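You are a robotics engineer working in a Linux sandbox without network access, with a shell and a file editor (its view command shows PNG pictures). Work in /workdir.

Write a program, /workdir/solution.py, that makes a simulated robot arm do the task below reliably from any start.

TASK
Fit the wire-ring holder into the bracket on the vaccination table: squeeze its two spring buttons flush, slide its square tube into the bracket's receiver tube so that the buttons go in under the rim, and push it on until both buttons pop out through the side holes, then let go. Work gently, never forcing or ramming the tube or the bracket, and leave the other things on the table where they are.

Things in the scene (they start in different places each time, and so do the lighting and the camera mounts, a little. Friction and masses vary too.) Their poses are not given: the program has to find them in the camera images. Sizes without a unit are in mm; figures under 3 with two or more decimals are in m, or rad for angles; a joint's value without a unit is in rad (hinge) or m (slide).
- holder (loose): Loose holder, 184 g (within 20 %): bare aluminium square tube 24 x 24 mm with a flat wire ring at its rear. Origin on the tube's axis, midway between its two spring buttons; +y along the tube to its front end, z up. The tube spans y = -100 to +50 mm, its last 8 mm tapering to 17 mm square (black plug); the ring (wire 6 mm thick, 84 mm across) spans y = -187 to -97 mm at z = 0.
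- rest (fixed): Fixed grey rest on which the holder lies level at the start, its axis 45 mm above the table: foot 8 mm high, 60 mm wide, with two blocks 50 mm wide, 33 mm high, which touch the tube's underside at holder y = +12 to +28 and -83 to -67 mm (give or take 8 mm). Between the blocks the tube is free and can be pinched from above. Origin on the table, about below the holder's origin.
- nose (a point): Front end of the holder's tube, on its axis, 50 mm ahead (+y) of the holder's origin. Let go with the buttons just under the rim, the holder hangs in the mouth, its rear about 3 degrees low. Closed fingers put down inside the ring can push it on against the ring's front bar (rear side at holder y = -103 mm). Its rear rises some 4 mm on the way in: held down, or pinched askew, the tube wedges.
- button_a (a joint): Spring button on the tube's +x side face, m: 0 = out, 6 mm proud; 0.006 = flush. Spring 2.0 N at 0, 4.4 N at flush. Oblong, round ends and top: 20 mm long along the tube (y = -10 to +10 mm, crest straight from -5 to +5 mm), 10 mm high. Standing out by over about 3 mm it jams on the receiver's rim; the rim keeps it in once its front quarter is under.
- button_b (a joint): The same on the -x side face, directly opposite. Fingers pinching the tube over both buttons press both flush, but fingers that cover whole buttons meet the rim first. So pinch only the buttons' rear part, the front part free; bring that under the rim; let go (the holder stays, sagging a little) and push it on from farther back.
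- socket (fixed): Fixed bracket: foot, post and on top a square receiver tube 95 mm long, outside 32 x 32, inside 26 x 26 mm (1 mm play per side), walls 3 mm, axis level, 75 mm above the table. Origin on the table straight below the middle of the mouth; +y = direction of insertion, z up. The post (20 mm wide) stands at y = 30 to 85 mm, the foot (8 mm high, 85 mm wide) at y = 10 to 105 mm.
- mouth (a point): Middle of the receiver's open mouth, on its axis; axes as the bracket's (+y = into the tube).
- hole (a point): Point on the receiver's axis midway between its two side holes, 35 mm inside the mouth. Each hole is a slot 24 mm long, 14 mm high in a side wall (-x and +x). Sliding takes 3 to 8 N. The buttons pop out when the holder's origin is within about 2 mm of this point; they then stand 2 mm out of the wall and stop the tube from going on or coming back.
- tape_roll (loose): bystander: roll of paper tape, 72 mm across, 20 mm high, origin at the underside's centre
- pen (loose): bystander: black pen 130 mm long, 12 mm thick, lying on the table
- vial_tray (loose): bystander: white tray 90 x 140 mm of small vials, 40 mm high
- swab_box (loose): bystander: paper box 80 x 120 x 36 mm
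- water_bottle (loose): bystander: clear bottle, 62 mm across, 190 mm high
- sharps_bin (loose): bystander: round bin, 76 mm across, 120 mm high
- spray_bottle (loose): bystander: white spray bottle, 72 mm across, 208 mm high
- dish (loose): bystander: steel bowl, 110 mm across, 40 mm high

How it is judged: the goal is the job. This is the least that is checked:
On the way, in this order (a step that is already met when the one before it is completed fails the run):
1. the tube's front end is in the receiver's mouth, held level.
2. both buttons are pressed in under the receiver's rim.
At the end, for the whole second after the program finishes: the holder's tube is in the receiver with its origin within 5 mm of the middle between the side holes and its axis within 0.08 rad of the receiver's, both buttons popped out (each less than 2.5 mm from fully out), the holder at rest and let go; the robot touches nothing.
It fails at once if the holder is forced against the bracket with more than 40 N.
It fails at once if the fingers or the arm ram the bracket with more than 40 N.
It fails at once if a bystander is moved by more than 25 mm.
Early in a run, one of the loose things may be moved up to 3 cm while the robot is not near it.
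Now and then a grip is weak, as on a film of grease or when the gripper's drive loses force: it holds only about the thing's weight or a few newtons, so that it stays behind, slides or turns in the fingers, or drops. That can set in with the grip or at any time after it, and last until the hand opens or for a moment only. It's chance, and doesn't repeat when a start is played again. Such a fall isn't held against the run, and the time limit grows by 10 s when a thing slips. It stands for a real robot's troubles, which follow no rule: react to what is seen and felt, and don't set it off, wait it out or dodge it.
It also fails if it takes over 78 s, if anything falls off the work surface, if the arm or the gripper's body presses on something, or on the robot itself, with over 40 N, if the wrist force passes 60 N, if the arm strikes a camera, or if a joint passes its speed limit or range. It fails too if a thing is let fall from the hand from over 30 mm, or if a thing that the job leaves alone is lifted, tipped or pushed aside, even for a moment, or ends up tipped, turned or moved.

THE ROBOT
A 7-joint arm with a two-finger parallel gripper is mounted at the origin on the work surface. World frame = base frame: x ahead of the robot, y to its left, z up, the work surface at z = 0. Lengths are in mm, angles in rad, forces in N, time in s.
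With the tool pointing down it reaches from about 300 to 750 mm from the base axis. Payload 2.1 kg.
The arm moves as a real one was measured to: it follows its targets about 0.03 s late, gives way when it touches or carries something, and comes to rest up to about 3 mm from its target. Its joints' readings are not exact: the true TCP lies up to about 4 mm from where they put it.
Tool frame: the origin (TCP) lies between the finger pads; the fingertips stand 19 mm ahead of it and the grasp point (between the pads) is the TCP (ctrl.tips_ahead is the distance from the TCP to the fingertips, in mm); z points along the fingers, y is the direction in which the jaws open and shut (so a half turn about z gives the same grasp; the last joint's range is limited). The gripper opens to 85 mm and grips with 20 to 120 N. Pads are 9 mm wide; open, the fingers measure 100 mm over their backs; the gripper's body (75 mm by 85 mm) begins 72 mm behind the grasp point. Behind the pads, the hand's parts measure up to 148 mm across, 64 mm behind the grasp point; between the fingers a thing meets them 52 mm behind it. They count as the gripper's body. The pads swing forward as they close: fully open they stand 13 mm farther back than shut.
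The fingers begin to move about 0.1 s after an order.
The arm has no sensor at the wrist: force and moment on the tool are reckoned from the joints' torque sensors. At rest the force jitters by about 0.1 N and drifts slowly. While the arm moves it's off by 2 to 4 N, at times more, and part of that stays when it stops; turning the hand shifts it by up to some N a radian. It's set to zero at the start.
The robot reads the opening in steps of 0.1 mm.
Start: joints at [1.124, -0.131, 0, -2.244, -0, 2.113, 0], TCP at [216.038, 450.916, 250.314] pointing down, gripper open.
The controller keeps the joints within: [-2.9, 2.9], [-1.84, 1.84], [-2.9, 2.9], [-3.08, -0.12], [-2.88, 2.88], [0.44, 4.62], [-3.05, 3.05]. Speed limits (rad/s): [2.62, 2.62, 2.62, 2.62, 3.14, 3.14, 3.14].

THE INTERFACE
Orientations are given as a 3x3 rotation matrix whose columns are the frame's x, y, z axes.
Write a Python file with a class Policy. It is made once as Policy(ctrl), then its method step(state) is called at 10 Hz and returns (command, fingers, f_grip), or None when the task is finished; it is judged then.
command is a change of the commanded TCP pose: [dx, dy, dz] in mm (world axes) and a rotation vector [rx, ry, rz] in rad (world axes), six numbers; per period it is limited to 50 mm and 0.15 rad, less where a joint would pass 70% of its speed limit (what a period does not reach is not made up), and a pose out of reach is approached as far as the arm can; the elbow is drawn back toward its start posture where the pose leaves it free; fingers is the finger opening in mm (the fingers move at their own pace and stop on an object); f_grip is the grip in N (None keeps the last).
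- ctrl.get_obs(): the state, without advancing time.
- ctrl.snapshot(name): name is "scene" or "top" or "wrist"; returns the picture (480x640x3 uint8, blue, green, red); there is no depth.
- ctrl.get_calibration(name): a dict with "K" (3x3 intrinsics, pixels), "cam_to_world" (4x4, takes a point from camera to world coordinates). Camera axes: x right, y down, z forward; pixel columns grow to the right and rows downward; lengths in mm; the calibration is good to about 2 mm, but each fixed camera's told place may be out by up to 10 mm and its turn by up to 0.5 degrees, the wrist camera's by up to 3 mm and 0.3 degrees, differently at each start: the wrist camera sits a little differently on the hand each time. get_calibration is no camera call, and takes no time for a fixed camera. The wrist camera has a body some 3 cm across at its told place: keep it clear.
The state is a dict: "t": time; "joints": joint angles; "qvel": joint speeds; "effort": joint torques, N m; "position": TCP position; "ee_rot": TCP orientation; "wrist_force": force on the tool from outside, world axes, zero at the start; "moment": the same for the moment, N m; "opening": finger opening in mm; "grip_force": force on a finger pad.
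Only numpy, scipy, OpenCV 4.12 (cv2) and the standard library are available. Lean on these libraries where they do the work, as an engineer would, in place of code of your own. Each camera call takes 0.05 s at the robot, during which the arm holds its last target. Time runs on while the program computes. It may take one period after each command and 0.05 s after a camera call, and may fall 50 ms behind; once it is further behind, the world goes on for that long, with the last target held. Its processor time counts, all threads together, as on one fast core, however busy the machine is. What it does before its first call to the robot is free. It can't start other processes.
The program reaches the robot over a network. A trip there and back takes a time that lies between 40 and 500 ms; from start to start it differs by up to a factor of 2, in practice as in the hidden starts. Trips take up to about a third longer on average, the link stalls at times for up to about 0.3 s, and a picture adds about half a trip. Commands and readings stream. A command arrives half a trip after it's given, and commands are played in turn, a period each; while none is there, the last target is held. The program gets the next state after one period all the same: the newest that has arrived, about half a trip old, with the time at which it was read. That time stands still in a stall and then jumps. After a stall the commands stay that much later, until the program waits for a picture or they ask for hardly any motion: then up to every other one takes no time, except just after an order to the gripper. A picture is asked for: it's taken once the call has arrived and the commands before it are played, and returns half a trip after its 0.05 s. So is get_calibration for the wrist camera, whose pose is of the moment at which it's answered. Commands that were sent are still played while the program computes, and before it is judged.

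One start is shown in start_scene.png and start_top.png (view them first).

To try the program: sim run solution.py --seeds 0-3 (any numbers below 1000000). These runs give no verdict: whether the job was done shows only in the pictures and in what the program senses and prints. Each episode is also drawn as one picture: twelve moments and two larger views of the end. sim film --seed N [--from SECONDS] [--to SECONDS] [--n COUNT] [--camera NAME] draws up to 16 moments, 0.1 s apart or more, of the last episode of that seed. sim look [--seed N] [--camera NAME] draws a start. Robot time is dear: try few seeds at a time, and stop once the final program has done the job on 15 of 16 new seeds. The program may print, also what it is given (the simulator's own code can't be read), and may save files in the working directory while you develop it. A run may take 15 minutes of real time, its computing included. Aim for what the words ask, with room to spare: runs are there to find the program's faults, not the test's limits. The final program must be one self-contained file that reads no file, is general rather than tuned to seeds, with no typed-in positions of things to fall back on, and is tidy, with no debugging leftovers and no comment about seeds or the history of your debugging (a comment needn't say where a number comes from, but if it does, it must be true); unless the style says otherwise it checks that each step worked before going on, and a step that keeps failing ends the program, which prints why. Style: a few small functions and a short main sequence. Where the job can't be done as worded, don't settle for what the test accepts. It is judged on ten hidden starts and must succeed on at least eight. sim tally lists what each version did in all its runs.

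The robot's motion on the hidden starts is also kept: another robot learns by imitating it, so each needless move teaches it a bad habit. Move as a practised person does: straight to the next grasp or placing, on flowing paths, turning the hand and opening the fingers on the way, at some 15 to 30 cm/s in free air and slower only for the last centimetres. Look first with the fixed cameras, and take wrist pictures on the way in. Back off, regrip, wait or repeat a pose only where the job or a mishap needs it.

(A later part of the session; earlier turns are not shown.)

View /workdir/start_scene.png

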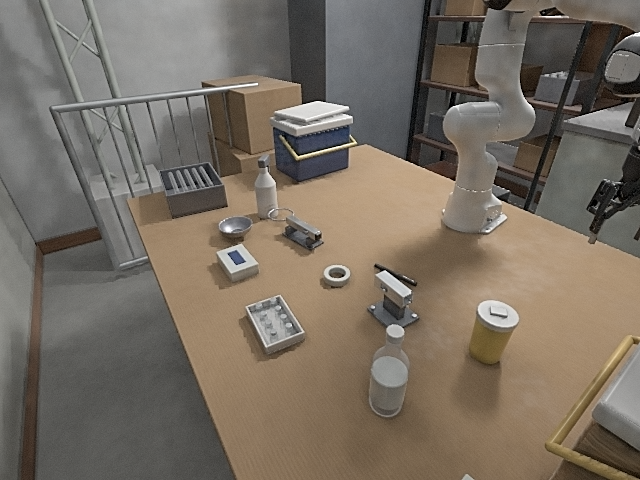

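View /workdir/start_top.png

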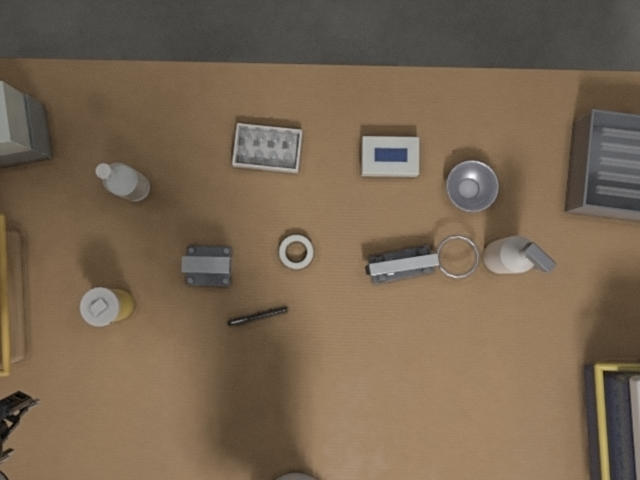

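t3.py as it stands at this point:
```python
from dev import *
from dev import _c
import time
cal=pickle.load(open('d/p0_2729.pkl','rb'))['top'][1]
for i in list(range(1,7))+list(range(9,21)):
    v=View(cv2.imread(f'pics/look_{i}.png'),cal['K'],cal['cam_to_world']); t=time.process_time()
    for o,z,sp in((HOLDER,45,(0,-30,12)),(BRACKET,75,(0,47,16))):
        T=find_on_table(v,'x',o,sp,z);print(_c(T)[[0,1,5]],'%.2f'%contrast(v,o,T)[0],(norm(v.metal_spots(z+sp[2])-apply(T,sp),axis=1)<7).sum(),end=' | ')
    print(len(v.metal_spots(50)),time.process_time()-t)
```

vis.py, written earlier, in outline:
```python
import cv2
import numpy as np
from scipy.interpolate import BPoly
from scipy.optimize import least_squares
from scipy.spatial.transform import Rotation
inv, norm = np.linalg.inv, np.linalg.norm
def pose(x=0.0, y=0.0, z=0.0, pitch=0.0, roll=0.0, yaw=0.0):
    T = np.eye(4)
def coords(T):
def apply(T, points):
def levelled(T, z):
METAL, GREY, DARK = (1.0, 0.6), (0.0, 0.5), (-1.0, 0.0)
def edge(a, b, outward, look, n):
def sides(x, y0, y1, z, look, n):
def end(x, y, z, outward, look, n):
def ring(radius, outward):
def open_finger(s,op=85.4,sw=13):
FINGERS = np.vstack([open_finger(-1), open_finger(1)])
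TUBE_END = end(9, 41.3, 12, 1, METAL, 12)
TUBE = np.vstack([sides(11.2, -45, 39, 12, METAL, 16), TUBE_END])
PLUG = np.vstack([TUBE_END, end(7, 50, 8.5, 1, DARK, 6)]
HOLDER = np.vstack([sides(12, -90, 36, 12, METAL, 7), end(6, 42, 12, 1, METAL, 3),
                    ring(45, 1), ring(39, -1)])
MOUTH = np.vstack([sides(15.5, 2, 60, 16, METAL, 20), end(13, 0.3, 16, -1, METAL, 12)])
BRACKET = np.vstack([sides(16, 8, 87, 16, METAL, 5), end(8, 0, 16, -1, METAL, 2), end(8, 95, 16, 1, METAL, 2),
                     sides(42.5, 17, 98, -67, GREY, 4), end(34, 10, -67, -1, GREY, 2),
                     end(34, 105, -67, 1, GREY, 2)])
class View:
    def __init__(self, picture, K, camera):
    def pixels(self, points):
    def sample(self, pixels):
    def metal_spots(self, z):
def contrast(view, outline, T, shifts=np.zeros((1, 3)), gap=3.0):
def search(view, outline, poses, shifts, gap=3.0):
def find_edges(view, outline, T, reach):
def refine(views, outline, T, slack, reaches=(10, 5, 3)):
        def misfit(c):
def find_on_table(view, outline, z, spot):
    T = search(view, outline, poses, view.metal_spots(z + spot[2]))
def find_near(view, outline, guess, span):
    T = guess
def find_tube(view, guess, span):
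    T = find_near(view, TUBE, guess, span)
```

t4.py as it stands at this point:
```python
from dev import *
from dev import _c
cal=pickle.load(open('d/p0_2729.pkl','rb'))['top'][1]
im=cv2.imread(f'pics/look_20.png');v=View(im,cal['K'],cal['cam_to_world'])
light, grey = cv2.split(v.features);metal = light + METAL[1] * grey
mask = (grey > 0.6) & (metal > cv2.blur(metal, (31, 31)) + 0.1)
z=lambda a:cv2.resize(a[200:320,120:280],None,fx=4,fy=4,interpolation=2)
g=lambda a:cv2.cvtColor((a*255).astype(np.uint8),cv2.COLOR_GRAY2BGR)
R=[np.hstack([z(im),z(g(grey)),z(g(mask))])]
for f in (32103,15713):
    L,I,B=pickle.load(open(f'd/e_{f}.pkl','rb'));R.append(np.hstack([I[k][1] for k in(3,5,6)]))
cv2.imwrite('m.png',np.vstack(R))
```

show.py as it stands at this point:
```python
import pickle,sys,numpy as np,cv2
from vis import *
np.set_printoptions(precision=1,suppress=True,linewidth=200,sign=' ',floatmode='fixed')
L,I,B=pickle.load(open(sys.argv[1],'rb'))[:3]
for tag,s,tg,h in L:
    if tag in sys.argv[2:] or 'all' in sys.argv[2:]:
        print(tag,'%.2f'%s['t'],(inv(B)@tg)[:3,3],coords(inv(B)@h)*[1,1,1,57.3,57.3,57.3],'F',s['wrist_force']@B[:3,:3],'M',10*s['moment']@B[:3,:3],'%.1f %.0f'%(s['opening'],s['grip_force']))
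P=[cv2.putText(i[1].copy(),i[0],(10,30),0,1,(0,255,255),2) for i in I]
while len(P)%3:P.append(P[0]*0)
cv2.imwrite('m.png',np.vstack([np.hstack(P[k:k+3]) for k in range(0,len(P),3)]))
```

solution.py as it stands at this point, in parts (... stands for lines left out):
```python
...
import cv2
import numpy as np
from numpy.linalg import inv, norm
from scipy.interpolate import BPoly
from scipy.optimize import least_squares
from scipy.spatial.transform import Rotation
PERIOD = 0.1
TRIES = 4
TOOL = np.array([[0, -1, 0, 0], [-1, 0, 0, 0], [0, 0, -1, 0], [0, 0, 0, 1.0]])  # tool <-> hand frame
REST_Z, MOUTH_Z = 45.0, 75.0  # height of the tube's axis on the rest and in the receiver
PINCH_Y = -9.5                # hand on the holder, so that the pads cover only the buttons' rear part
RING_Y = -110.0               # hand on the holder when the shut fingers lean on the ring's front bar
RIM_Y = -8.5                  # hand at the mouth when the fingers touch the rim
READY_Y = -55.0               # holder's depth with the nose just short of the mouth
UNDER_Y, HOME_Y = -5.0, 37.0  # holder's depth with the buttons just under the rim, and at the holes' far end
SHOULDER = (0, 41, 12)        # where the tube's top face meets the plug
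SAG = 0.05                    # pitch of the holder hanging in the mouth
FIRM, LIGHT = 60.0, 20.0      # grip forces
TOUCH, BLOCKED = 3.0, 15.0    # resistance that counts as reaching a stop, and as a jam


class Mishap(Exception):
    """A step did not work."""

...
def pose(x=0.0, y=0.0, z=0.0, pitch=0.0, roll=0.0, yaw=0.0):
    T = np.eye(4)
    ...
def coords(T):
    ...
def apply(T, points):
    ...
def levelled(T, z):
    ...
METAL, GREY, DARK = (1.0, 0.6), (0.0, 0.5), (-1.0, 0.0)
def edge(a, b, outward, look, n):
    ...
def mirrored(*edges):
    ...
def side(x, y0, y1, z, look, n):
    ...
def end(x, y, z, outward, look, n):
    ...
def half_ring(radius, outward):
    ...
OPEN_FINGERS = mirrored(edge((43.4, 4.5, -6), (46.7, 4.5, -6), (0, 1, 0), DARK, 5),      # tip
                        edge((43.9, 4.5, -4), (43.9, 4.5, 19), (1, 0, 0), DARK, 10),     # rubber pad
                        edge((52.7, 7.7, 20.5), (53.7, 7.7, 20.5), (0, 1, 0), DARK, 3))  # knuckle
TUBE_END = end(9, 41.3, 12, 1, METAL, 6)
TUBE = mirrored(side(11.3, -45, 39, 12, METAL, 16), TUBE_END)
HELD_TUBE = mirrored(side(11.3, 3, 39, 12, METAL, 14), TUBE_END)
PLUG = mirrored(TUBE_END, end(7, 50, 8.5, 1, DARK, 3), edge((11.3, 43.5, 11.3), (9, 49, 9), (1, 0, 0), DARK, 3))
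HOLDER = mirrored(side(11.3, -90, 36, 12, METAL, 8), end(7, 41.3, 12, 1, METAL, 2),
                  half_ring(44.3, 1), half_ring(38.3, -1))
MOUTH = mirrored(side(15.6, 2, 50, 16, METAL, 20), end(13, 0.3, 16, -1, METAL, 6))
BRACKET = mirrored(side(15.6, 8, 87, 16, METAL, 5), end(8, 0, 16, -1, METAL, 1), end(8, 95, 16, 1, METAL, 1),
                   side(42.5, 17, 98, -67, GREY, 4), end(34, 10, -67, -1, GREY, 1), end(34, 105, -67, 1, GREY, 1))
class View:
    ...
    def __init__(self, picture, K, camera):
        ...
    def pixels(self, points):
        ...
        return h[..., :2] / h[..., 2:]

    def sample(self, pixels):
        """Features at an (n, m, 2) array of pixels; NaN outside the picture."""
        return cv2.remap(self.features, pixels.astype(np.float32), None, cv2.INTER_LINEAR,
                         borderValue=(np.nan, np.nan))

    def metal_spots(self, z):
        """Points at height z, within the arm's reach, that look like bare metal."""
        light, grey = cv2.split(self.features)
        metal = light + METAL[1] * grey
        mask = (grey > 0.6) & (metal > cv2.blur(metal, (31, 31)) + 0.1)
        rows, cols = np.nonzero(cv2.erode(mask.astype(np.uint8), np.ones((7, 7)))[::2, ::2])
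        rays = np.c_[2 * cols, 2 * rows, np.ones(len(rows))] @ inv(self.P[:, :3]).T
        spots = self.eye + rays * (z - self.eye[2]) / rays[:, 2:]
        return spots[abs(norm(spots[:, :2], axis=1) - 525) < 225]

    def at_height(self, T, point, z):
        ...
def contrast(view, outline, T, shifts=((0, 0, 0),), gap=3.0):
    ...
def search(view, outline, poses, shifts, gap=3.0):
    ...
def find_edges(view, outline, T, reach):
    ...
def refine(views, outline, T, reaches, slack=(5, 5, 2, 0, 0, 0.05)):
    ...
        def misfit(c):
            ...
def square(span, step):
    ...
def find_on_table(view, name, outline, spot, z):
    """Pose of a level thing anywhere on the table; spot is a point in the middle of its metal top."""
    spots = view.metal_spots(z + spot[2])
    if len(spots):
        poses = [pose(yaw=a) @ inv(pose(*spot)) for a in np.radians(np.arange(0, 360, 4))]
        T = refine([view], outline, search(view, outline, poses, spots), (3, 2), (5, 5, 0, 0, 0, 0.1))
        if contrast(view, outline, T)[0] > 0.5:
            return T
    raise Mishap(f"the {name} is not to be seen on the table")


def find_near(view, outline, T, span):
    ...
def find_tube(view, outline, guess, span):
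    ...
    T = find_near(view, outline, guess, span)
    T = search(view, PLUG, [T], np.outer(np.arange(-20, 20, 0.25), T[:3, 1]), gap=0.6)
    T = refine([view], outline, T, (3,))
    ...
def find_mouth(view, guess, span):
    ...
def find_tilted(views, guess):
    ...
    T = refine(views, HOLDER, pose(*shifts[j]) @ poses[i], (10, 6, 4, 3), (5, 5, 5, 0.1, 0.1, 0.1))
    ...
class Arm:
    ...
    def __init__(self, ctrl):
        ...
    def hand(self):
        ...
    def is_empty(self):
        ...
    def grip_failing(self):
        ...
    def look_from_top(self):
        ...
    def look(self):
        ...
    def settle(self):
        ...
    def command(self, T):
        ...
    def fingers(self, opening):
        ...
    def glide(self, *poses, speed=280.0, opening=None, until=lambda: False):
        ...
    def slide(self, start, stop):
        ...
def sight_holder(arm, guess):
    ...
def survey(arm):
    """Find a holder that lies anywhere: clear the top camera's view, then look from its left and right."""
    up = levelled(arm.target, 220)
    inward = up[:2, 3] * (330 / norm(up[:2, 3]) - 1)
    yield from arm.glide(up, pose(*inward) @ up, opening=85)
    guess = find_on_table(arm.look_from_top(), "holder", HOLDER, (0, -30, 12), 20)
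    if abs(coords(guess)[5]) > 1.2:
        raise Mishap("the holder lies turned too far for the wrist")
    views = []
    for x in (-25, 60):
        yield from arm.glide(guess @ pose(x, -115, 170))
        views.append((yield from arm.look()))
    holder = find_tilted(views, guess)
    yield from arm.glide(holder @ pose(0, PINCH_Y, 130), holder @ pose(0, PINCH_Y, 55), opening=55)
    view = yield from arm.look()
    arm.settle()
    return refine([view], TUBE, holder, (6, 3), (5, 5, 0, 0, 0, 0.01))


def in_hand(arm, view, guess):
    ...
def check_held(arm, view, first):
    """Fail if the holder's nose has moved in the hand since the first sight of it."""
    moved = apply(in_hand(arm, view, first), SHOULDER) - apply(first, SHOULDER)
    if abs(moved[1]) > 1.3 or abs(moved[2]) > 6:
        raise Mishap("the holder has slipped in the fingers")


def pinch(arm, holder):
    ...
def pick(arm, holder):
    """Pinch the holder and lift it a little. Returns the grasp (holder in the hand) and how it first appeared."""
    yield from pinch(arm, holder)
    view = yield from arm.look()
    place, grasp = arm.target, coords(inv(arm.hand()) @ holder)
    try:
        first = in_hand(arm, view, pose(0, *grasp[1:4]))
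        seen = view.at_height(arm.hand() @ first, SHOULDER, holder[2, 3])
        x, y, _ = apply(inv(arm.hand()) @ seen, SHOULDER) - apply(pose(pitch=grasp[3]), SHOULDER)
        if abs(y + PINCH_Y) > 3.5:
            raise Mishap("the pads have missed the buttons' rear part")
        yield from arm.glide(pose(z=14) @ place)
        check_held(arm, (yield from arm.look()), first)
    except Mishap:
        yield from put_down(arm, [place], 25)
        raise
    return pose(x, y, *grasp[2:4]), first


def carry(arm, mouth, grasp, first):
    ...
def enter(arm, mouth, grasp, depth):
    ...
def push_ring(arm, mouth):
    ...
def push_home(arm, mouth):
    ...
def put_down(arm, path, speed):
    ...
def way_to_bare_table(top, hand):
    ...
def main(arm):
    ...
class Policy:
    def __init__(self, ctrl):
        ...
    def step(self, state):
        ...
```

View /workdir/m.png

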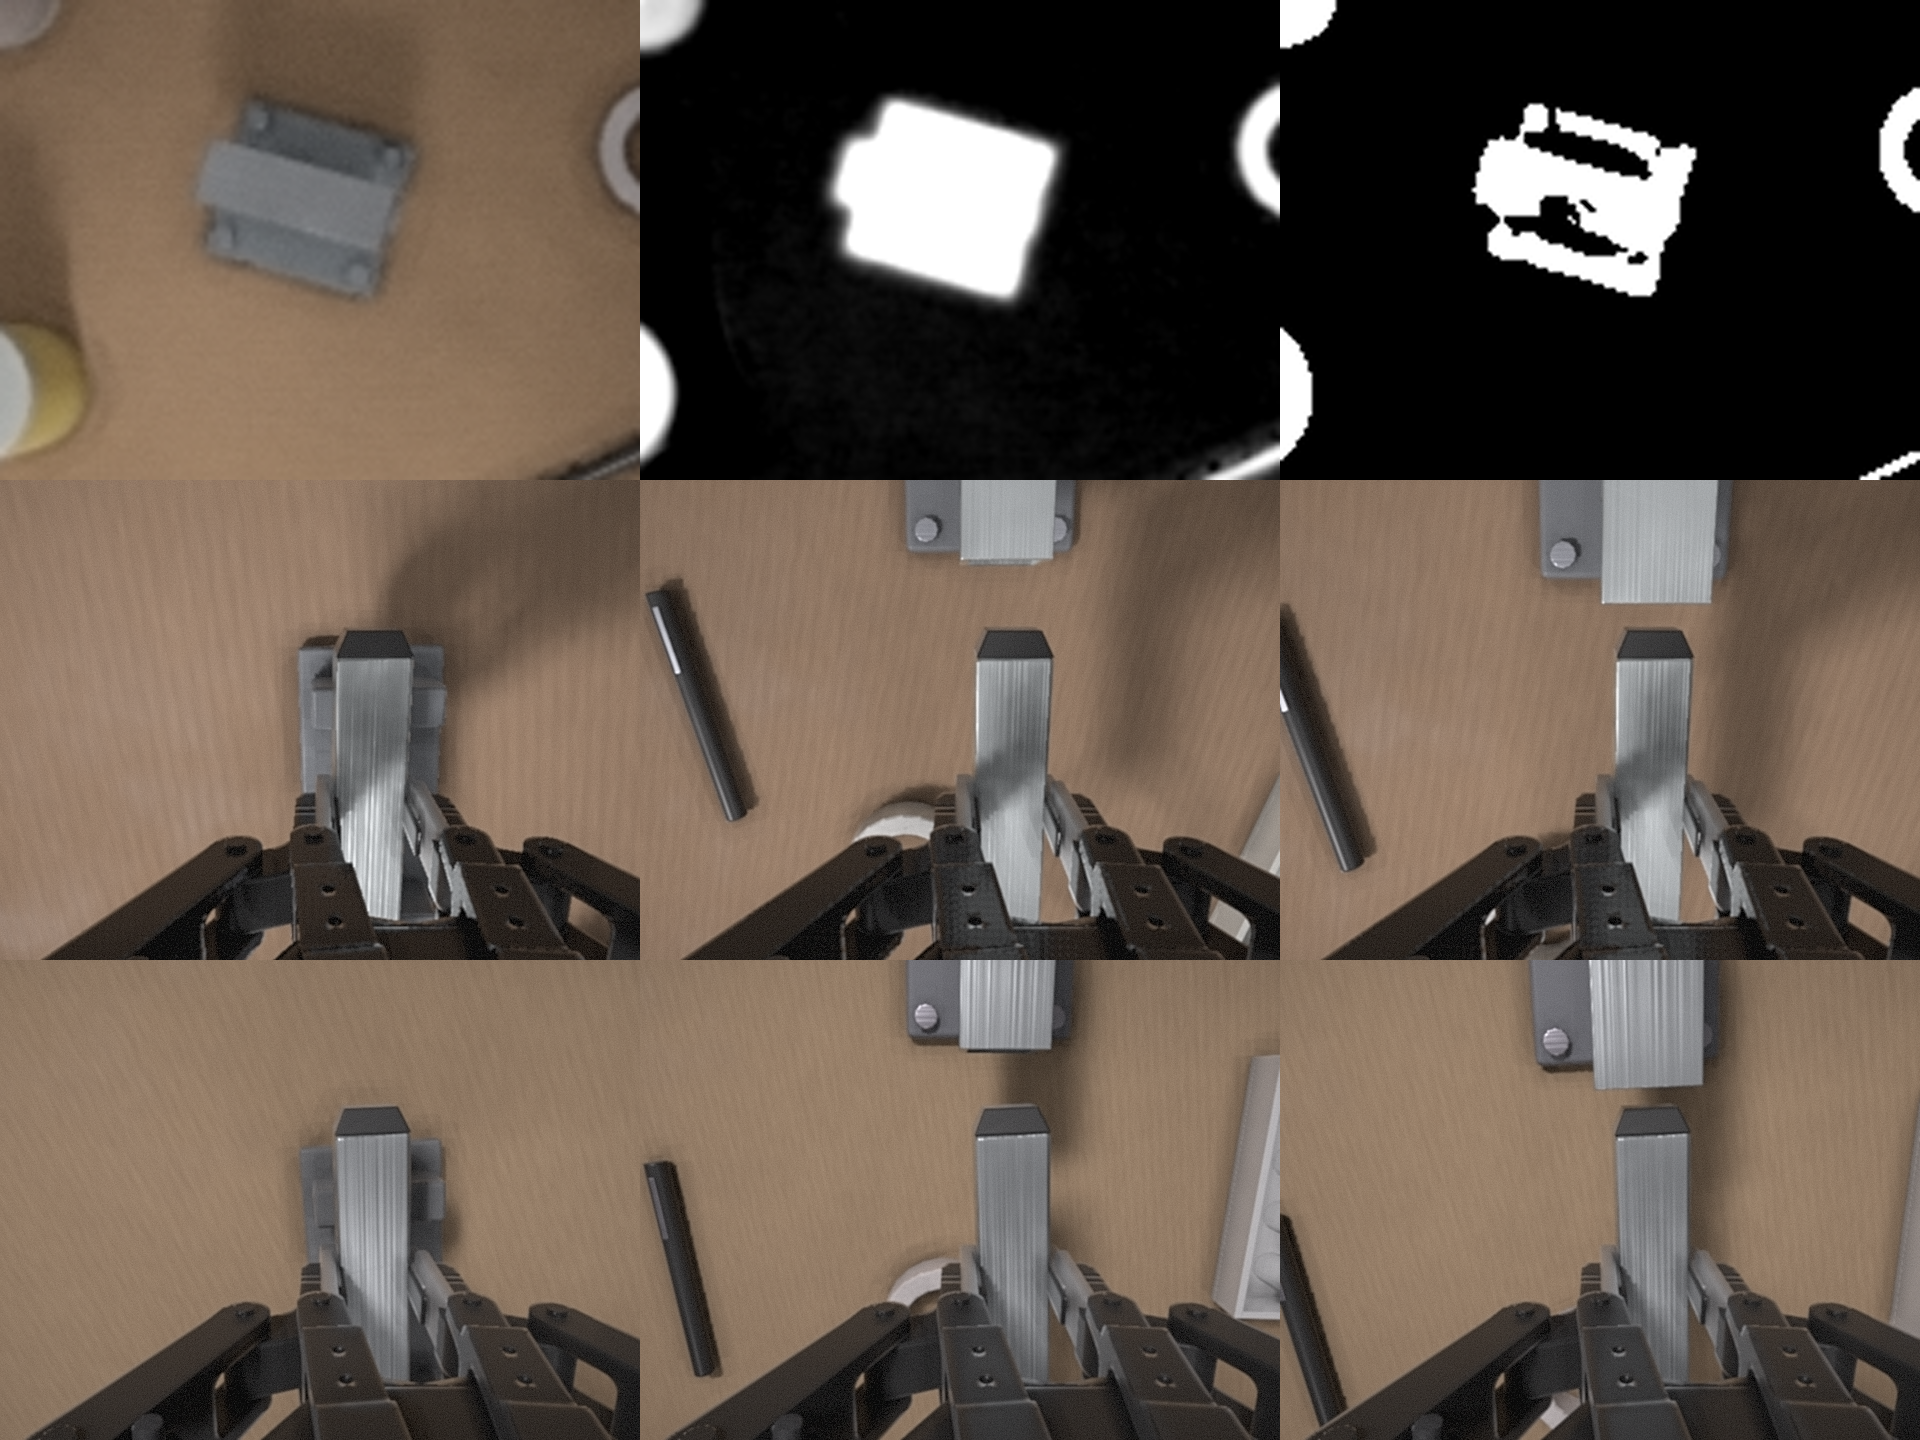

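```bash
cd /workdir; python3 - <<'E'
s=open('solution.py').read()
def rep(a,b):
    global s
    assert a in s,a
    s=s.replace(a,b)
rep('''that look like bare metal."""
        light, grey = cv2.split(self.features)
        metal = light + METAL[1] * grey
        mask = (grey > 0.6) & (metal > cv2.blur(metal, (31, 31)) + 0.1)
''','''that lie well inside something grey."""
        mask = self.features[..., 1] > 0.6
''')
rep('metal_spots','grey_spots')
rep('np.radians(np.arange(0, 360, 4))','HEADINGS')
rep('FIRM, LIGHT =','HEADINGS = np.radians(np.arange(-80, 81, 4))  # directions of a tube that the wrist can follow\nFIRM, LIGHT =')
rep('''    if abs(coords(guess)[5]) > 1.2:
        raise Mishap("the holder lies turned too far for the wrist")
''','')
rep('''    moved = apply(in_hand(arm, view, first), SHOULDER) - apply(first, SHOULDER)
    if abs(moved[1]) > 1.3 or abs(moved[2]) > 6:
''','''    then, now = (apply(arm.hand() @ T, SHOULDER) for T in (first, in_hand(arm, view, first)))
    rows_moved = (view.pixels(now) - view.pixels(then))[1]
    if abs(rows_moved) > 3 or abs(now[2] - then[2]) > 11:
''')
rep('pose(z=14)','pose(z=16)')
open('solution.py','w').write(s)
E
cat solution.py tail.py > dev.py; ls pics | grep look | sort -V | tail -1
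for s in $(seq 100 139); do sim look --seed $s --camera top; done | awk '{print $2}' > looks.txt
sed -i 's/metal_spots/grey_spots/g; s/for i in list.*/for i in ["pics\/look_20.png"]+open("looks.txt").read().split():/; s/f.pics.look_{i}.png./i/' t3.py; OMP_NUM_THREADS=1 python3 t3.py
```

```bash
cd /workdir; sim run dev.py --seeds 13-18 | grep -v drawn
```

```text
look_20.png
[ 580.2 -157.4    6.8] 0.91 10 | [536.2 146.3 -15.6] 0.92 9 | 2418 0.600977383
[ 573.4 -146.7   14.6] 0.79 9 | [585.5 150.3 -18.7] 0.99 11 | 2650 0.651675399
[ 511.7 -111.9   -4.5] 0.98 9 | [601.  127.3   3. ] 0.96 10 | 2873 0.7089541870000002
[ 545.4 -159.6    2. ] 0.99 9 | [507.  149.4  -8.3] 0.99 10 | 2745 0.6646160719999998
[ 573.4 -200.8   10.1] 0.95 9 | [530.4 101.2  16.3] 0.89 12 | 2531 0.597164496
[ 513.1 -141.    -4. ] 0.95 10 | [587.6 135.5 -16. ] 1.00 11 | 2307 0.4817297250000001
[ 525.8 -198.3    5.8] 0.94 11 | [559.3 159.9   1.8] 0.98 10 | 2339 0.5100500290000003
[ 548.3 -195.8  -15.2] 0.95 9 | [583.6  95.6  -1.5] 1.00 9 | 3144 0.7100651669999998
[ 527.7 -183.6   -2.2] 0.90 9 | [549.  103.5   6.2] 1.00 12 | 2734 0.7063300109999995
[ 578.3 -218.3   -2. ] 0.95 12 | [550.3 107.6  19. ] 1.00 10 | 1779 0.41254050599999914
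[ 516.5 -186.6    2. ] 0.97 8 | [523.1 154.1  -4.7] 1.00 12 | 2776 0.6641044979999995
[ 474.6 -126.1    6.1] 0.97 10 | [578.4 125.1   0.3] 1.00 12 | 2792 0.6449332109999997
[ 537.8 -197.1   20.7] 0.85 9 | [497.6  99.5   7. ] 1.00 10 | 3020 0.7073234140000002
[ 489.6 -178.3   -4.6] 0.93 10 | [505.2 143.4 -17.6] 1.00 12 | 2041 0.4318807590000002
[ 527.7 -124.   -11.3] 0.86 9 | [510.4  76.    5.2] 0.98 12 | 1841 0.40783816099999903
[ 529.5 -140.7   -2. ] 0.95 10 | [562.  105.8   8.4] 1.00 10 | 3057 0.7194777000000006
[ 464.9 -188.8   -4.1] 0.91 10 | [554.7 144.1  14.6] 0.97 12 | 2853 0.661464543000001
[ 511.7 -176.4    1.2] 0.91 10 | [493.8 141.   20.2] 1.00 11 | 2248 0.48542397099999945
[ 504.2 -193.9   -4.2] 0.95 9 | [565.6  83.7  -4.6] 0.99 9 | 2651 0.616837769
[ 516.  -184.7   19.2] 0.78 9 | [588.3 175.5 -11.6] 0.99 11 | 2805 0.6480128770000011
[ 536.9 -191.7  -15. ] 0.95 9 | [571.  155.1 -12.6] 1.00 9 | 2789 0.6576081130000002
[ 550.8 -166.    -4.1] 0.94 11 | [594.7  78.1   7.3] 1.00 10 | 2106 0.45918859999999917
[ 524.2 -166.2   -1.7] 0.89 10 | [552.7  86.3   4.8] 0.98 10 | 2382 0.49553138099999927
[ 577.8 -150.   -14.7] 0.90 8 | [594.  109.6 -10.9] 0.98 11 | 2532 0.5979606400000002
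[ 477.8 -133.9   -9.4] 0.94 10 | [545.2  78.8 -12.1] 1.00 12 | 2746 0.6162833360000004
[ 535.6 -142.1    2.6] 1.00 9 | [570.1 131.2  11.2] 0.99 10 | 2024 0.4409910579999998
[ 478.8 -139.6   16.2] 0.94 9 | [581.9 124.2 -13.2] 0.99 9 | 2556 0.5998433619999979
[ 503.6 -204.9   16.2] 0.91 10 | [503.8 166.3  19.9] 1.00 12 | 2223 0.4721248150000008
[ 491.6 -178.3   12. ] 0.92 9 | [481.5  83.6  18.3] 0.98 12 | 2521 0.5708517869999987
[ 474.3 -144.4   13.9] 0.89 9 | [549.4 128.5  -2.8] 1.00 10 | 3035 0.6880976089999997
[ 541.8 -153.    -3.4] 0.92 12 | [524.8  86.4  14.6] 0.96 10 | 2720 0.621602622000001
[ 527.  -195.     1.7] 0.84 10 | [522.8  73.6  -4.5] 1.00 10 | 2817 0.6012483549999992
[ 489.8 -100.3    6.7] 0.86 9 | [557.4 139.7 -12.4] 0.96 10 | 2387 0.5091143379999998
[ 565.4 -167.8   23.6] 0.95 10 | [501.4 129.   17.3] 0.99 9 | 2299 0.4762740600000015
[ 531.3 -197.5   18.7] 0.83 9 | [583.7 123.6   5.4] 0.97 11 | 2270 0.4701436120000011
[ 499.2 -121.5    7.2] 0.91 12 | [591.1 140.9  12.3] 1.00 12 | 3020 0.6737344289999996
[ 487.4 -208.7   -1.6] 0.97 10 | [536.1  91.1  20.1] 1.00 12 | 2863 0.6524068549999988
[ 570.  -155.2  -12.2] 0.92 9 | [516.5  89.1  -4.7] 0.99 10 | 2274 0.492039578
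[ 496.3 -153.1   -2.4] 0.91 9 | [560.5 113.6   6.5] 0.96 10 | 3071 0.8169971849999982
[ 559.5 -145.   -14.6] 0.88 10 | [560.7 153.2  17.5] 1.00 10 | 2781 0.6765219830000007
[ 485.1 -105.3   -2.7] 0.88 12 | [540.4 165.    2.7] 1.00 12 | 2895 0.6770687510000002
```

```text
seed 13: ran (22.33 s, 0.69 s of it while the program computed)
  peaks (forces smoothed over 0.04 s; joint_speed as a share of its limit): {'wrist_N': 25.94, 'joint_speed': 0.26}
  printed:
    ID 86103 mount [-21.1  69.1 150.7]
        tube (array([ -9.3, -12.5,  -2.3]), '1.00 0.93')
    4.1 sight_holder [ 481.5 -110.    45.     0.     0.   -17.5]
        tube (array([-0. ,  0. , -3.1]), '1.00 0.99')
        tube (array([-1.2,  2.6,  6.5]), '0.91 0.52')
    the holder has slipped in the fingers
        tube (array([-0.9,  0.4, -1.2]), '1.00 0.93')
    8.7 sight_holder [ 480.8 -109.2   45.     0.     0.   -17.4]
        tube (array([ 0.1, -0.4, -3.1]), '1.00 0.98')
        tube (array([ 0.1, -0.2,  0.2]), '1.00 0.99')
    11.0 pick [-0.4  9.9 -8.1  0.1  0.   0. ] open 21.4
        tube (array([-0.3,  0. ,  1.8]), '1.00 0.97')
        mouth [-10.5 -13.9   0.    0.    0.    0.2] 0.99
        tube (array([-0.2, -0. ,  1.6]), '1.00 0.88')
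        mouth [-0.4  0.3  0.   0.   0.   0.2] 1.00
    16.6 enter [ 0.9 -9.9  9.  -0.2 -0.  -0.2]
    20.8 push_ring True 36.7
    done: the buttons have latched
seed 14: ran (17.45 s, 0.59 s of it while the program computed)
  peaks (forces smoothed over 0.04 s; joint_speed as a share of its limit): {'wrist_N': 5.16, 'joint_speed': 0.27}
  printed:
    ID 76642 mount [-20.4  70.2 151.2]
        tube (array([-5.6, -8.1,  1.4]), '0.94 0.86')
    4.2 sight_holder [ 529.4 -154.7   45.     0.     0.     6.3]
        tube (array([-0.1, -0.1, -2. ]), '0.85 0.90')
        tube (array([-0. , -0.1, -0.3]), '0.81 0.92')
    6.5 pick [-0.4  8.7 -7.4 -0.1  0.   0. ] open 21.5
        tube (array([-0.3,  0.1,  1. ]), '0.98 0.95')
        mouth [-4.8 -9.7  0.   0.   0.   0.1] 0.89
        tube (array([-0. , -0.1, -0.4]), '1.00 0.96')
        mouth [-0.3 -0.7  0.   0.   0.  -0.5] 1.00
    12.0 enter [ 1.  -8.5  8.1 -0.1 -0.  -0. ]
    16.1 push_ring True 37.6
    done: the buttons have latched
seed 15: ran (18.83 s, 0.66 s of it while the program computed)
  peaks (forces smoothed over 0.04 s; joint_speed as a share of its limit): {'wrist_N': 5.37, 'joint_speed': 0.28}
  printed:
    ID 8806 mount [-16.9  68.6 149.7]
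        tube (array([-4.9, -2.6,  0.3]), '0.97 0.94')
    4.4 sight_holder [ 523.4 -188.8   45.     0.     0.    -3.5]
        tube (array([ 0.3,  0.3, -6.2]), '1.00 0.99')
        tube (array([-0. , -0.2, -0.3]), '1.00 1.00')
    6.9 pick [-0.4  9.6 -7.4 -0.   0.   0. ] open 21.5
        tube (array([-0.3, -0.1,  1.8]), '1.00 1.00')
        mouth [-1.8 -6.3  0.   0.   0.   0.2] 0.96
        tube (array([-0.4,  0.2,  2.1]), '1.00 1.00')
        mouth [-0.1  0.3  0.   0.   0.  -0.2] 1.00
    12.9 enter [ 0.9 -8.1  7.5 -0.2 -0.  -0. ]
    17.4 push_ring True 38.3
    done: the buttons have latched
seed 16: ran (22.47 s, 0.63 s of it while the program computed)
  peaks (forces smoothed over 0.04 s; joint_speed as a share of its limit): {'wrist_N': 16.46, 'joint_speed': 0.27}
  printed:
    ID 45961 mount [-19.2  70.8 150.7]
        tube (array([ 4. ,  6.5, -0.3]), '1.00 1.00')
    4.1 sight_holder [ 475.8 -106.8   45.     0.     0.     0. ]
        tube (array([-0.3,  0.5, -2.9]), '1.00 0.99')
        tube (array([ 0.2, -3. , -0.7]), '1.00 0.76')
    the holder has slipped in the fingers
        tube (array([-1.2,  1.2, -1.2]), '1.00 0.98')
    9.2 sight_holder [ 475.  -105.5   45.     0.     0.     0.7]
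        tube (array([-0.2,  0.1, -2.4]), '1.00 0.99')
        tube (array([ 0.1, -0.1, -0.5]), '1.00 1.00')
    11.6 pick [-0.5 10.4 -8.3  0.1  0.   0. ] open 21.4
        tube (array([ 0.2, -0.4, -0.6]), '0.93 1.00')
        mouth [3.8 6.1 0.  0.  0.  0.2] 0.85
        tube (array([ 0.2, -0.4, -0.4]), '0.94 1.00')
        mouth [ 0.3 -0.6  0.   0.   0.  -0. ] 0.89
    16.9 enter [ 0.7 -8.7  9.3 -0.4 -0.1  0. ]
    21.1 push_ring True 37.5
    done: the buttons have latched
seed 17: ran (18.99 s, 0.77 s of it while the program computed)
  peaks (forces smoothed over 0.04 s; joint_speed as a share of its limit): {'wrist_N': 6.69, 'joint_speed': 0.28}
  printed:
    ID 53343 mount [-19.3  67.5 150.5]
        tube (array([ 5.5, -7.8,  1.9]), '1.00 0.80')
    4.6 sight_holder [ 490.8 -178.6   45.     0.     0.     5.6]
        tube (array([-0. ,  0. , -0.8]), '1.00 0.91')
        tube (array([ 0.1, -0.1, -0.4]), '1.00 0.90')
    7.2 pick [-0.1  8.4 -7.7 -0.2  0.   0. ] open 21.4
        tube (array([-0.3,  0.4,  3.2]), '1.00 0.63')
        mouth [ 8.6 -8.   0.   0.   0.  -0.2] 1.00
        tube (array([-0.6,  1. ,  8.2]), '1.00 0.59')
        mouth [ 0.5 -1.   0.   0.   0.   0. ] 1.00
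    13.0 enter [ 0.1 -8.3  8.5 -0.  -0.  -0. ]
    17.5 push_ring True 38.1
    done: the buttons have latched
seed 18: ran (18.62 s, 0.66 s of it while the program computed)
  peaks (forces smoothed over 0.04 s; joint_speed as a share of its limit): {'wrist_N': 6.13, 'joint_speed': 0.29}
  printed:
    ID 22613 mount [-20.2  71.  150.4]
        tube (array([-8.2, -7. ,  2.2]), '0.99 0.83')
    4.8 sight_holder [ 562.9 -161.    45.     0.     0.     5.2]
        tube (array([-0.1,  0.9, -1.4]), '1.00 0.98')
        tube (array([0. , 0.1, 0.3]), '1.00 0.99')
    7.2 pick [-0.3  9.5 -7.4 -0.   0.   0. ] open 21.5
        tube (array([-0.4,  0.1,  2.5]), '0.99 0.94')
        mouth [-4.5 -5.1  0.   0.   0.   0.2] 0.94
        tube (array([-0.4,  0.1,  2.3]), '0.98 0.95')
        mouth [-0.2  0.   0.   0.   0.  -0. ] 0.97
    12.9 enter [ 0.9 -9.9  7.9 -0.1  0.  -0.1]
    17.2 push_ring True 37.0
    done: the buttons have latched
6 run
```

```bash
cd /workdir; sed -i 's/from vis import/from solution import/' show.py; for i in 86103 45961; do python3 show.py d/e_$i.pkl pick put_down | sed -n 9,38p; echo; done; python3 -c "
import pickle,cv2,numpy as np
R=[]
for f,ks in ((86103,(3,4,5)),(45961,(3,4,5)),(53343,(4,5,6))):
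    L,I,B=pickle.load(open(f'd/e_{f}.pkl','rb'));R.append(np.hstack([cv2.resize(I[k][1][110:350,210:530],None,fx=2,fy=2) for k in ks]))
cv2.imwrite('m.png',np.vstack(R))"; sim film --seed 16 --from 5.5 --to 9.5 --n 8
```

View /workdir/m.png

```text
pick 4.93 [ -56.8 -297.0  -23.0] [ -58.8 -296.2  -24.1   -0.2    0.2   -8.3] F [ 7.5  1.6 -0.6] M [  1.1  -1.8 -10.7] 55.1 0
pick 5.03 [ -56.8 -297.0  -23.0] [ -58.1 -296.9  -23.6   -0.1    0.1   -8.4] F [ 7.1  1.1  1.0] M [  1.5  -1.7 -10.3] 55.1 0
pick 5.13 [ -56.8 -297.0  -23.0] [ -57.8 -296.6  -23.5   -0.0    0.1   -8.4] F [ 7.4  1.1  0.7] M [  1.4  -1.4 -10.7] 52.5 0
pick 5.22 [ -56.8 -297.0  -23.0] [ -57.8 -296.0  -23.6    0.0    0.1   -8.3] F [ 7.1  1.2  0.3] M [  1.1  -1.6 -10.2] 39.1 0
pick 5.33 [ -56.8 -297.0  -23.0] [ -56.8 -296.1  -22.6    0.1   -0.1   -8.4] F [  2.5   2.0  12.1] M [ 4.2  8.5 -9.7] 23.0 21
pick 5.42 [ -56.8 -297.0  -21.7] [ -57.4 -296.1  -22.4    0.2    0.1   -8.2] F [ 7.4  1.4  2.6] M [ 2.1 -3.7 -9.6] 21.4 61
pick 5.68 [ -56.8 -297.0  -17.7] [ -57.5 -296.1  -22.7    0.1    0.1   -8.2] F [ 8.0  1.2  0.0] M [  0.5  -2.8 -10.5] 23.8 6
pick 5.79 [ -56.8 -297.0  -12.3] [ -57.5 -296.1  -22.6    0.1    0.1   -8.2] F [ 7.7  1.5 -0.6] M [  0.9  -2.4 -10.3] 23.8 6
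pick 5.88 [ -56.8 -297.0   -8.3] [ -57.3 -296.1  -20.9    0.1    0.0   -8.2] F [ 6.7  2.1 -0.9] M [ 1.3 -0.0 -9.9] 23.8 6
pick 5.99 [ -56.8 -297.0   -7.0] [ -57.2 -296.1  -14.8    0.1    0.0   -8.2] F [ 6.8  1.5 -0.4] M [  1.4  -0.2 -10.1] 23.8 5
pick 6.09 [ -56.8 -297.0   -7.0] [ -57.2 -296.0   -8.0    0.2   -0.0   -8.2] F [ 3.9  2.4  7.2] M [ 1.5  6.7 -9.2] 23.8 7
put_down 6.19 [ -56.8 -297.0   -7.2] [ -57.4 -296.1   -6.4    0.2    0.0   -8.2] F [ 7.4  2.3  1.8] M [ 1.4 -3.8 -9.2] 23.5 5
put_down 6.45 [ -56.8 -297.0   -8.0] [ -57.3 -296.1   -6.4    0.2   -0.0   -8.2] F [ 7.8  1.3  2.8] M [  1.1  -1.1 -11.0] 22.3 23
put_down 6.55 [ -56.8 -297.0   -9.5] [ -57.3 -296.1   -6.4    0.2   -0.0   -8.2] F [ 7.6  1.5  4.0] M [  1.5  -0.6 -11.0] 22.3 23
put_down 6.65 [ -56.8 -297.0  -11.6] [ -57.3 -296.1   -6.4    0.2    0.0   -8.2] F [ 7.5  1.5  5.3] M [  1.5  -0.7 -10.6] 22.3 23
put_down 6.75 [ -56.8 -297.0  -13.9] [ -57.4 -296.1   -6.5    0.2    0.0   -8.2] F [ 6.9  1.4  7.7] M [  1.3   0.1 -10.5] 22.3 23
put_down 6.78 [ -56.8 -297.0  -16.1] [ -57.4 -296.1   -6.5    0.2    0.0   -8.2] F [ 6.2  1.3  9.2] M [  1.1   1.6 -10.4] 22.3 23
put_down 6.95 [ -56.8 -297.0  -16.1] [ -57.4 -296.1   -6.7    0.2    0.0   -8.2] F [  3.8   1.4  16.9] M [  1.8   8.7 -10.1] 22.3 24
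put_down 7.05 [ -56.8 -297.0  -16.1] [ -57.4 -296.1   -6.8    0.2    0.0   -8.2] F [  3.0   1.1  20.9] M [  1.6  12.4 -11.1] 22.3 24
put_down 7.15 [ -56.8 -297.0  -16.1] [ -57.4 -296.1   -6.6    0.3    0.0   -8.2] F [  2.3   1.3  23.3] M [  1.8  15.6 -11.3] 20.1 60
put_down 7.25 [ -56.8 -297.0  -16.1] [ -57.0 -296.1   -8.8    0.2   -0.0   -8.2] F [  7.9   0.3  12.8] M [  1.7  -2.4 -11.1] 29.8 5
put_down 7.35 [ -56.8 -297.0  -16.1] [ -58.2 -295.9  -14.3    0.2    0.2   -8.2] F [ 7.4  1.2  1.0] M [  2.2  -0.9 -11.0] 44.7 0
put_down 7.45 [ -56.8 -297.0  -16.1] [ -58.4 -295.9  -18.0    0.1    0.3   -8.2] F [ 7.5  1.5 -0.3] M [  1.4  -1.6 -10.5] 54.9 0
put_down 7.55 [ -56.8 -297.0  -16.1] [ -57.5 -296.1  -17.1    0.1    0.1   -8.2] F [ 8.2  1.4  0.9] M [  1.5  -1.9 -11.5] 55.1 0
put_down 7.65 [ -56.8 -297.0  -16.1] [ -57.2 -296.2  -16.5    0.1    0.0   -8.2] F [ 7.8  1.1  0.9] M [  1.1  -1.4 -11.2] 55.1 0
pick 8.45 [ -58.4 -295.9   23.6] [ -58.6 -295.8   24.6    0.2    0.2   -8.2] F [ 8.7  1.4  1.2] M [  0.6  -1.1 -12.5] 55.1 0
pick 8.82 [ -58.0 -296.2   19.7] [ -58.3 -295.9   24.8    0.2    0.1   -8.2] F [ 8.0  0.4  0.7] M [  1.5  -1.6 -11.7] 55.1 0
pick 8.91 [ -57.8 -296.3   11.7] [ -58.4 -295.9   24.6    0.2    0.1   -8.2] F [ 7.8  0.7  1.3] M [  1.6  -1.5 -11.6] 55.1 0
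pick 9.01 [ -57.7 -296.4    0.8] [ -58.0 -296.2   22.1    0.1    0.1   -8.2] F [ 8.9  1.1  1.5] M [  1.5  -1.5 -12.8] 55.1 0
pick 9.12 [ -57.7 -296.4  -10.1] [ -57.6 -296.4   14.3    0.0    0.1   -8.2] F [ 7.5  1.2  2.2] M [  2.4  -1.8 -10.5] 55.1 0

pick 5.00 [ -66.9 -209.9  -23.0] [ -68.2 -209.5  -22.4   -0.1    0.3    4.4] F [-3.5  5.8  0.2] M [13.7  7.3 -3.4] 55.1 0
pick 5.10 [ -66.9 -209.9  -23.0] [ -68.0 -209.1  -23.1   -0.0    0.2    4.4] F [-2.5  6.6  0.5] M [14.8  4.8 -4.8] 55.1 0
pick 5.20 [ -66.9 -209.9  -23.0] [ -68.0 -209.1  -23.2    0.1    0.2    4.3] F [-2.9  7.0  0.3] M [15.8  5.3 -5.4] 54.4 0
pick 5.30 [ -66.9 -209.9  -23.0] [ -68.0 -208.9  -23.3    0.1    0.2    4.3] F [-2.4  6.6  0.8] M [15.3  5.2 -5.3] 40.3 0
pick 5.39 [ -66.9 -209.9  -23.0] [ -66.6 -208.7  -22.5    0.2   -0.0    4.3] F [-2.2  6.3  5.0] M [14.9  5.5 -5.2] 26.6 4
pick 5.50 [ -66.9 -209.9  -21.7] [ -67.2 -208.8  -22.0    0.2    0.0    4.4] F [-2.4  7.5  9.8] M [18.5  4.1 -5.1] 21.4 62
pick 5.78 [ -66.9 -209.9  -17.7] [ -67.2 -208.8  -22.0    0.2    0.0    4.4] F [-2.5  6.4  2.6] M [14.3  5.7 -5.2] 21.4 61
pick 5.88 [ -66.9 -209.9  -12.3] [ -67.3 -208.8  -22.1    0.2    0.0    4.5] F [-1.3  7.3 -0.2] M [16.4  1.4 -6.1] 22.6 32
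pick 5.98 [ -66.9 -209.9   -8.3] [ -67.1 -208.9  -21.0    0.2    0.0    4.4] F [-2.5  7.2 -1.7] M [15.9  4.9 -5.9] 22.7 29
pick 6.08 [ -66.9 -209.9   -7.0] [ -67.0 -209.2  -16.3    0.1   -0.0    4.4] F [-3.0  6.5 -2.1] M [13.8  5.3 -5.0] 22.7 28
pick 6.18 [ -66.9 -209.9   -7.0] [ -67.0 -209.2   -9.8    0.2   -0.1    4.4] F [-4.0  6.2 -1.7] M [12.9  6.7 -3.6] 22.7 27
put_down 6.28 [ -66.9 -209.9   -7.2] [ -67.8 -208.8   -7.4    0.2    0.1    4.5] F [-3.4  6.4 -0.5] M [14.0  6.5 -4.2] 22.7 26
put_down 6.57 [ -66.9 -209.9   -8.0] [ -67.8 -208.8   -7.4    0.2    0.1    4.5] F [-3.5  6.6 -1.5] M [14.5  6.0 -3.8] 22.7 26
put_down 6.67 [ -66.9 -209.9   -9.5] [ -67.8 -208.8   -7.4    0.2    0.1    4.5] F [-3.5  6.4 -1.5] M [13.7  6.2 -3.6] 22.7 26
put_down 6.77 [ -66.9 -209.9  -11.6] [ -67.9 -208.7   -7.6    0.2    0.1    4.5] F [-3.0  6.2 -1.2] M [13.1  4.8 -3.2] 22.7 26
put_down 6.87 [ -66.9 -209.9  -13.9] [ -68.0 -208.6   -8.3    0.3    0.1    4.5] F [-3.6  6.6  0.1] M [13.9  6.2 -3.0] 22.7 26
put_down 6.97 [ -66.9 -209.9  -16.1] [ -67.9 -208.2   -9.7    0.3    0.1    4.5] F [-3.0  7.5  2.8] M [16.4  6.9 -4.7] 22.7 26
put_down 7.07 [ -66.9 -209.9  -18.4] [ -67.9 -207.7  -11.8    0.3    0.1    4.5] F [-3.3  7.9  1.6] M [16.8  5.7 -4.0] 22.7 26
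put_down 7.17 [ -66.9 -209.9  -20.5] [ -67.8 -207.4  -14.3    0.3    0.1    4.5] F [-2.4  8.2  1.4] M [17.1  3.9 -4.7] 22.7 26
put_down 7.27 [ -66.9 -209.9  -22.0] [ -67.8 -207.4  -16.7    0.3    0.1    4.5] F [-3.0  7.8  1.4] M [16.5  5.2 -4.0] 22.7 26
put_down 7.37 [ -66.9 -209.9  -22.8] [ -67.7 -207.4  -18.0    0.3    0.1    4.5] F [-5.1  8.8  6.3] M [19.5 11.0 -4.2] 22.7 27
put_down 7.47 [ -66.9 -209.9  -22.8] [ -67.7 -207.4  -18.1    0.3    0.1    4.5] F [-5.5  8.8  8.7] M [18.6 12.9 -4.6] 22.7 27
put_down 7.56 [ -66.9 -209.9  -22.8] [ -67.8 -207.4  -18.1    0.3    0.1    4.5] F [-5.8  8.5 10.0] M [18.3 13.8 -4.5] 22.7 27
put_down 7.67 [ -66.9 -209.9  -22.8] [ -67.5 -207.5  -17.9    0.3    0.1    4.4] F [-7.1  8.5 14.2] M [17.9 18.5 -4.9] 21.1 60
put_down 7.77 [ -66.9 -209.9  -22.8] [ -67.7 -207.9  -20.5    0.3    0.1    4.4] F [-2.4  7.3  3.2] M [17.2  4.2 -4.9] 34.6 2
put_down 7.87 [ -66.9 -209.9  -22.8] [ -68.3 -208.8  -23.4    0.2    0.2    4.4] F [-2.1  6.1  0.2] M [14.2  4.0 -5.2] 49.6 0
put_down 7.94 [ -66.9 -209.9  -22.8] [ -68.2 -209.1  -23.7    0.2    0.2    4.4] F [-1.5  6.8  0.4] M [15.6  2.6 -6.4] 54.9 0
put_down 7.94 [ -66.9 -209.9  -22.8] [ -68.2 -209.1  -23.7    0.2    0.2    4.4] F [-1.5  6.8  0.4] M [15.6  2.6 -6.4] 54.9 0
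put_down 8.17 [ -66.9 -209.9  -22.8] [ -68.0 -208.7  -23.5    0.2    0.1    4.5] F [-2.3  6.8 -0.1] M [14.8  4.0 -5.6] 55.1 0
pick 8.82 [ -68.5 -208.5   23.5] [ -68.7 -208.5   24.4    0.3    0.1    4.5] F [-2.0  6.4  0.1] M [14.5  3.7 -5.0] 55.1 0

picture: /workdir/pics/part_0_16.png
```

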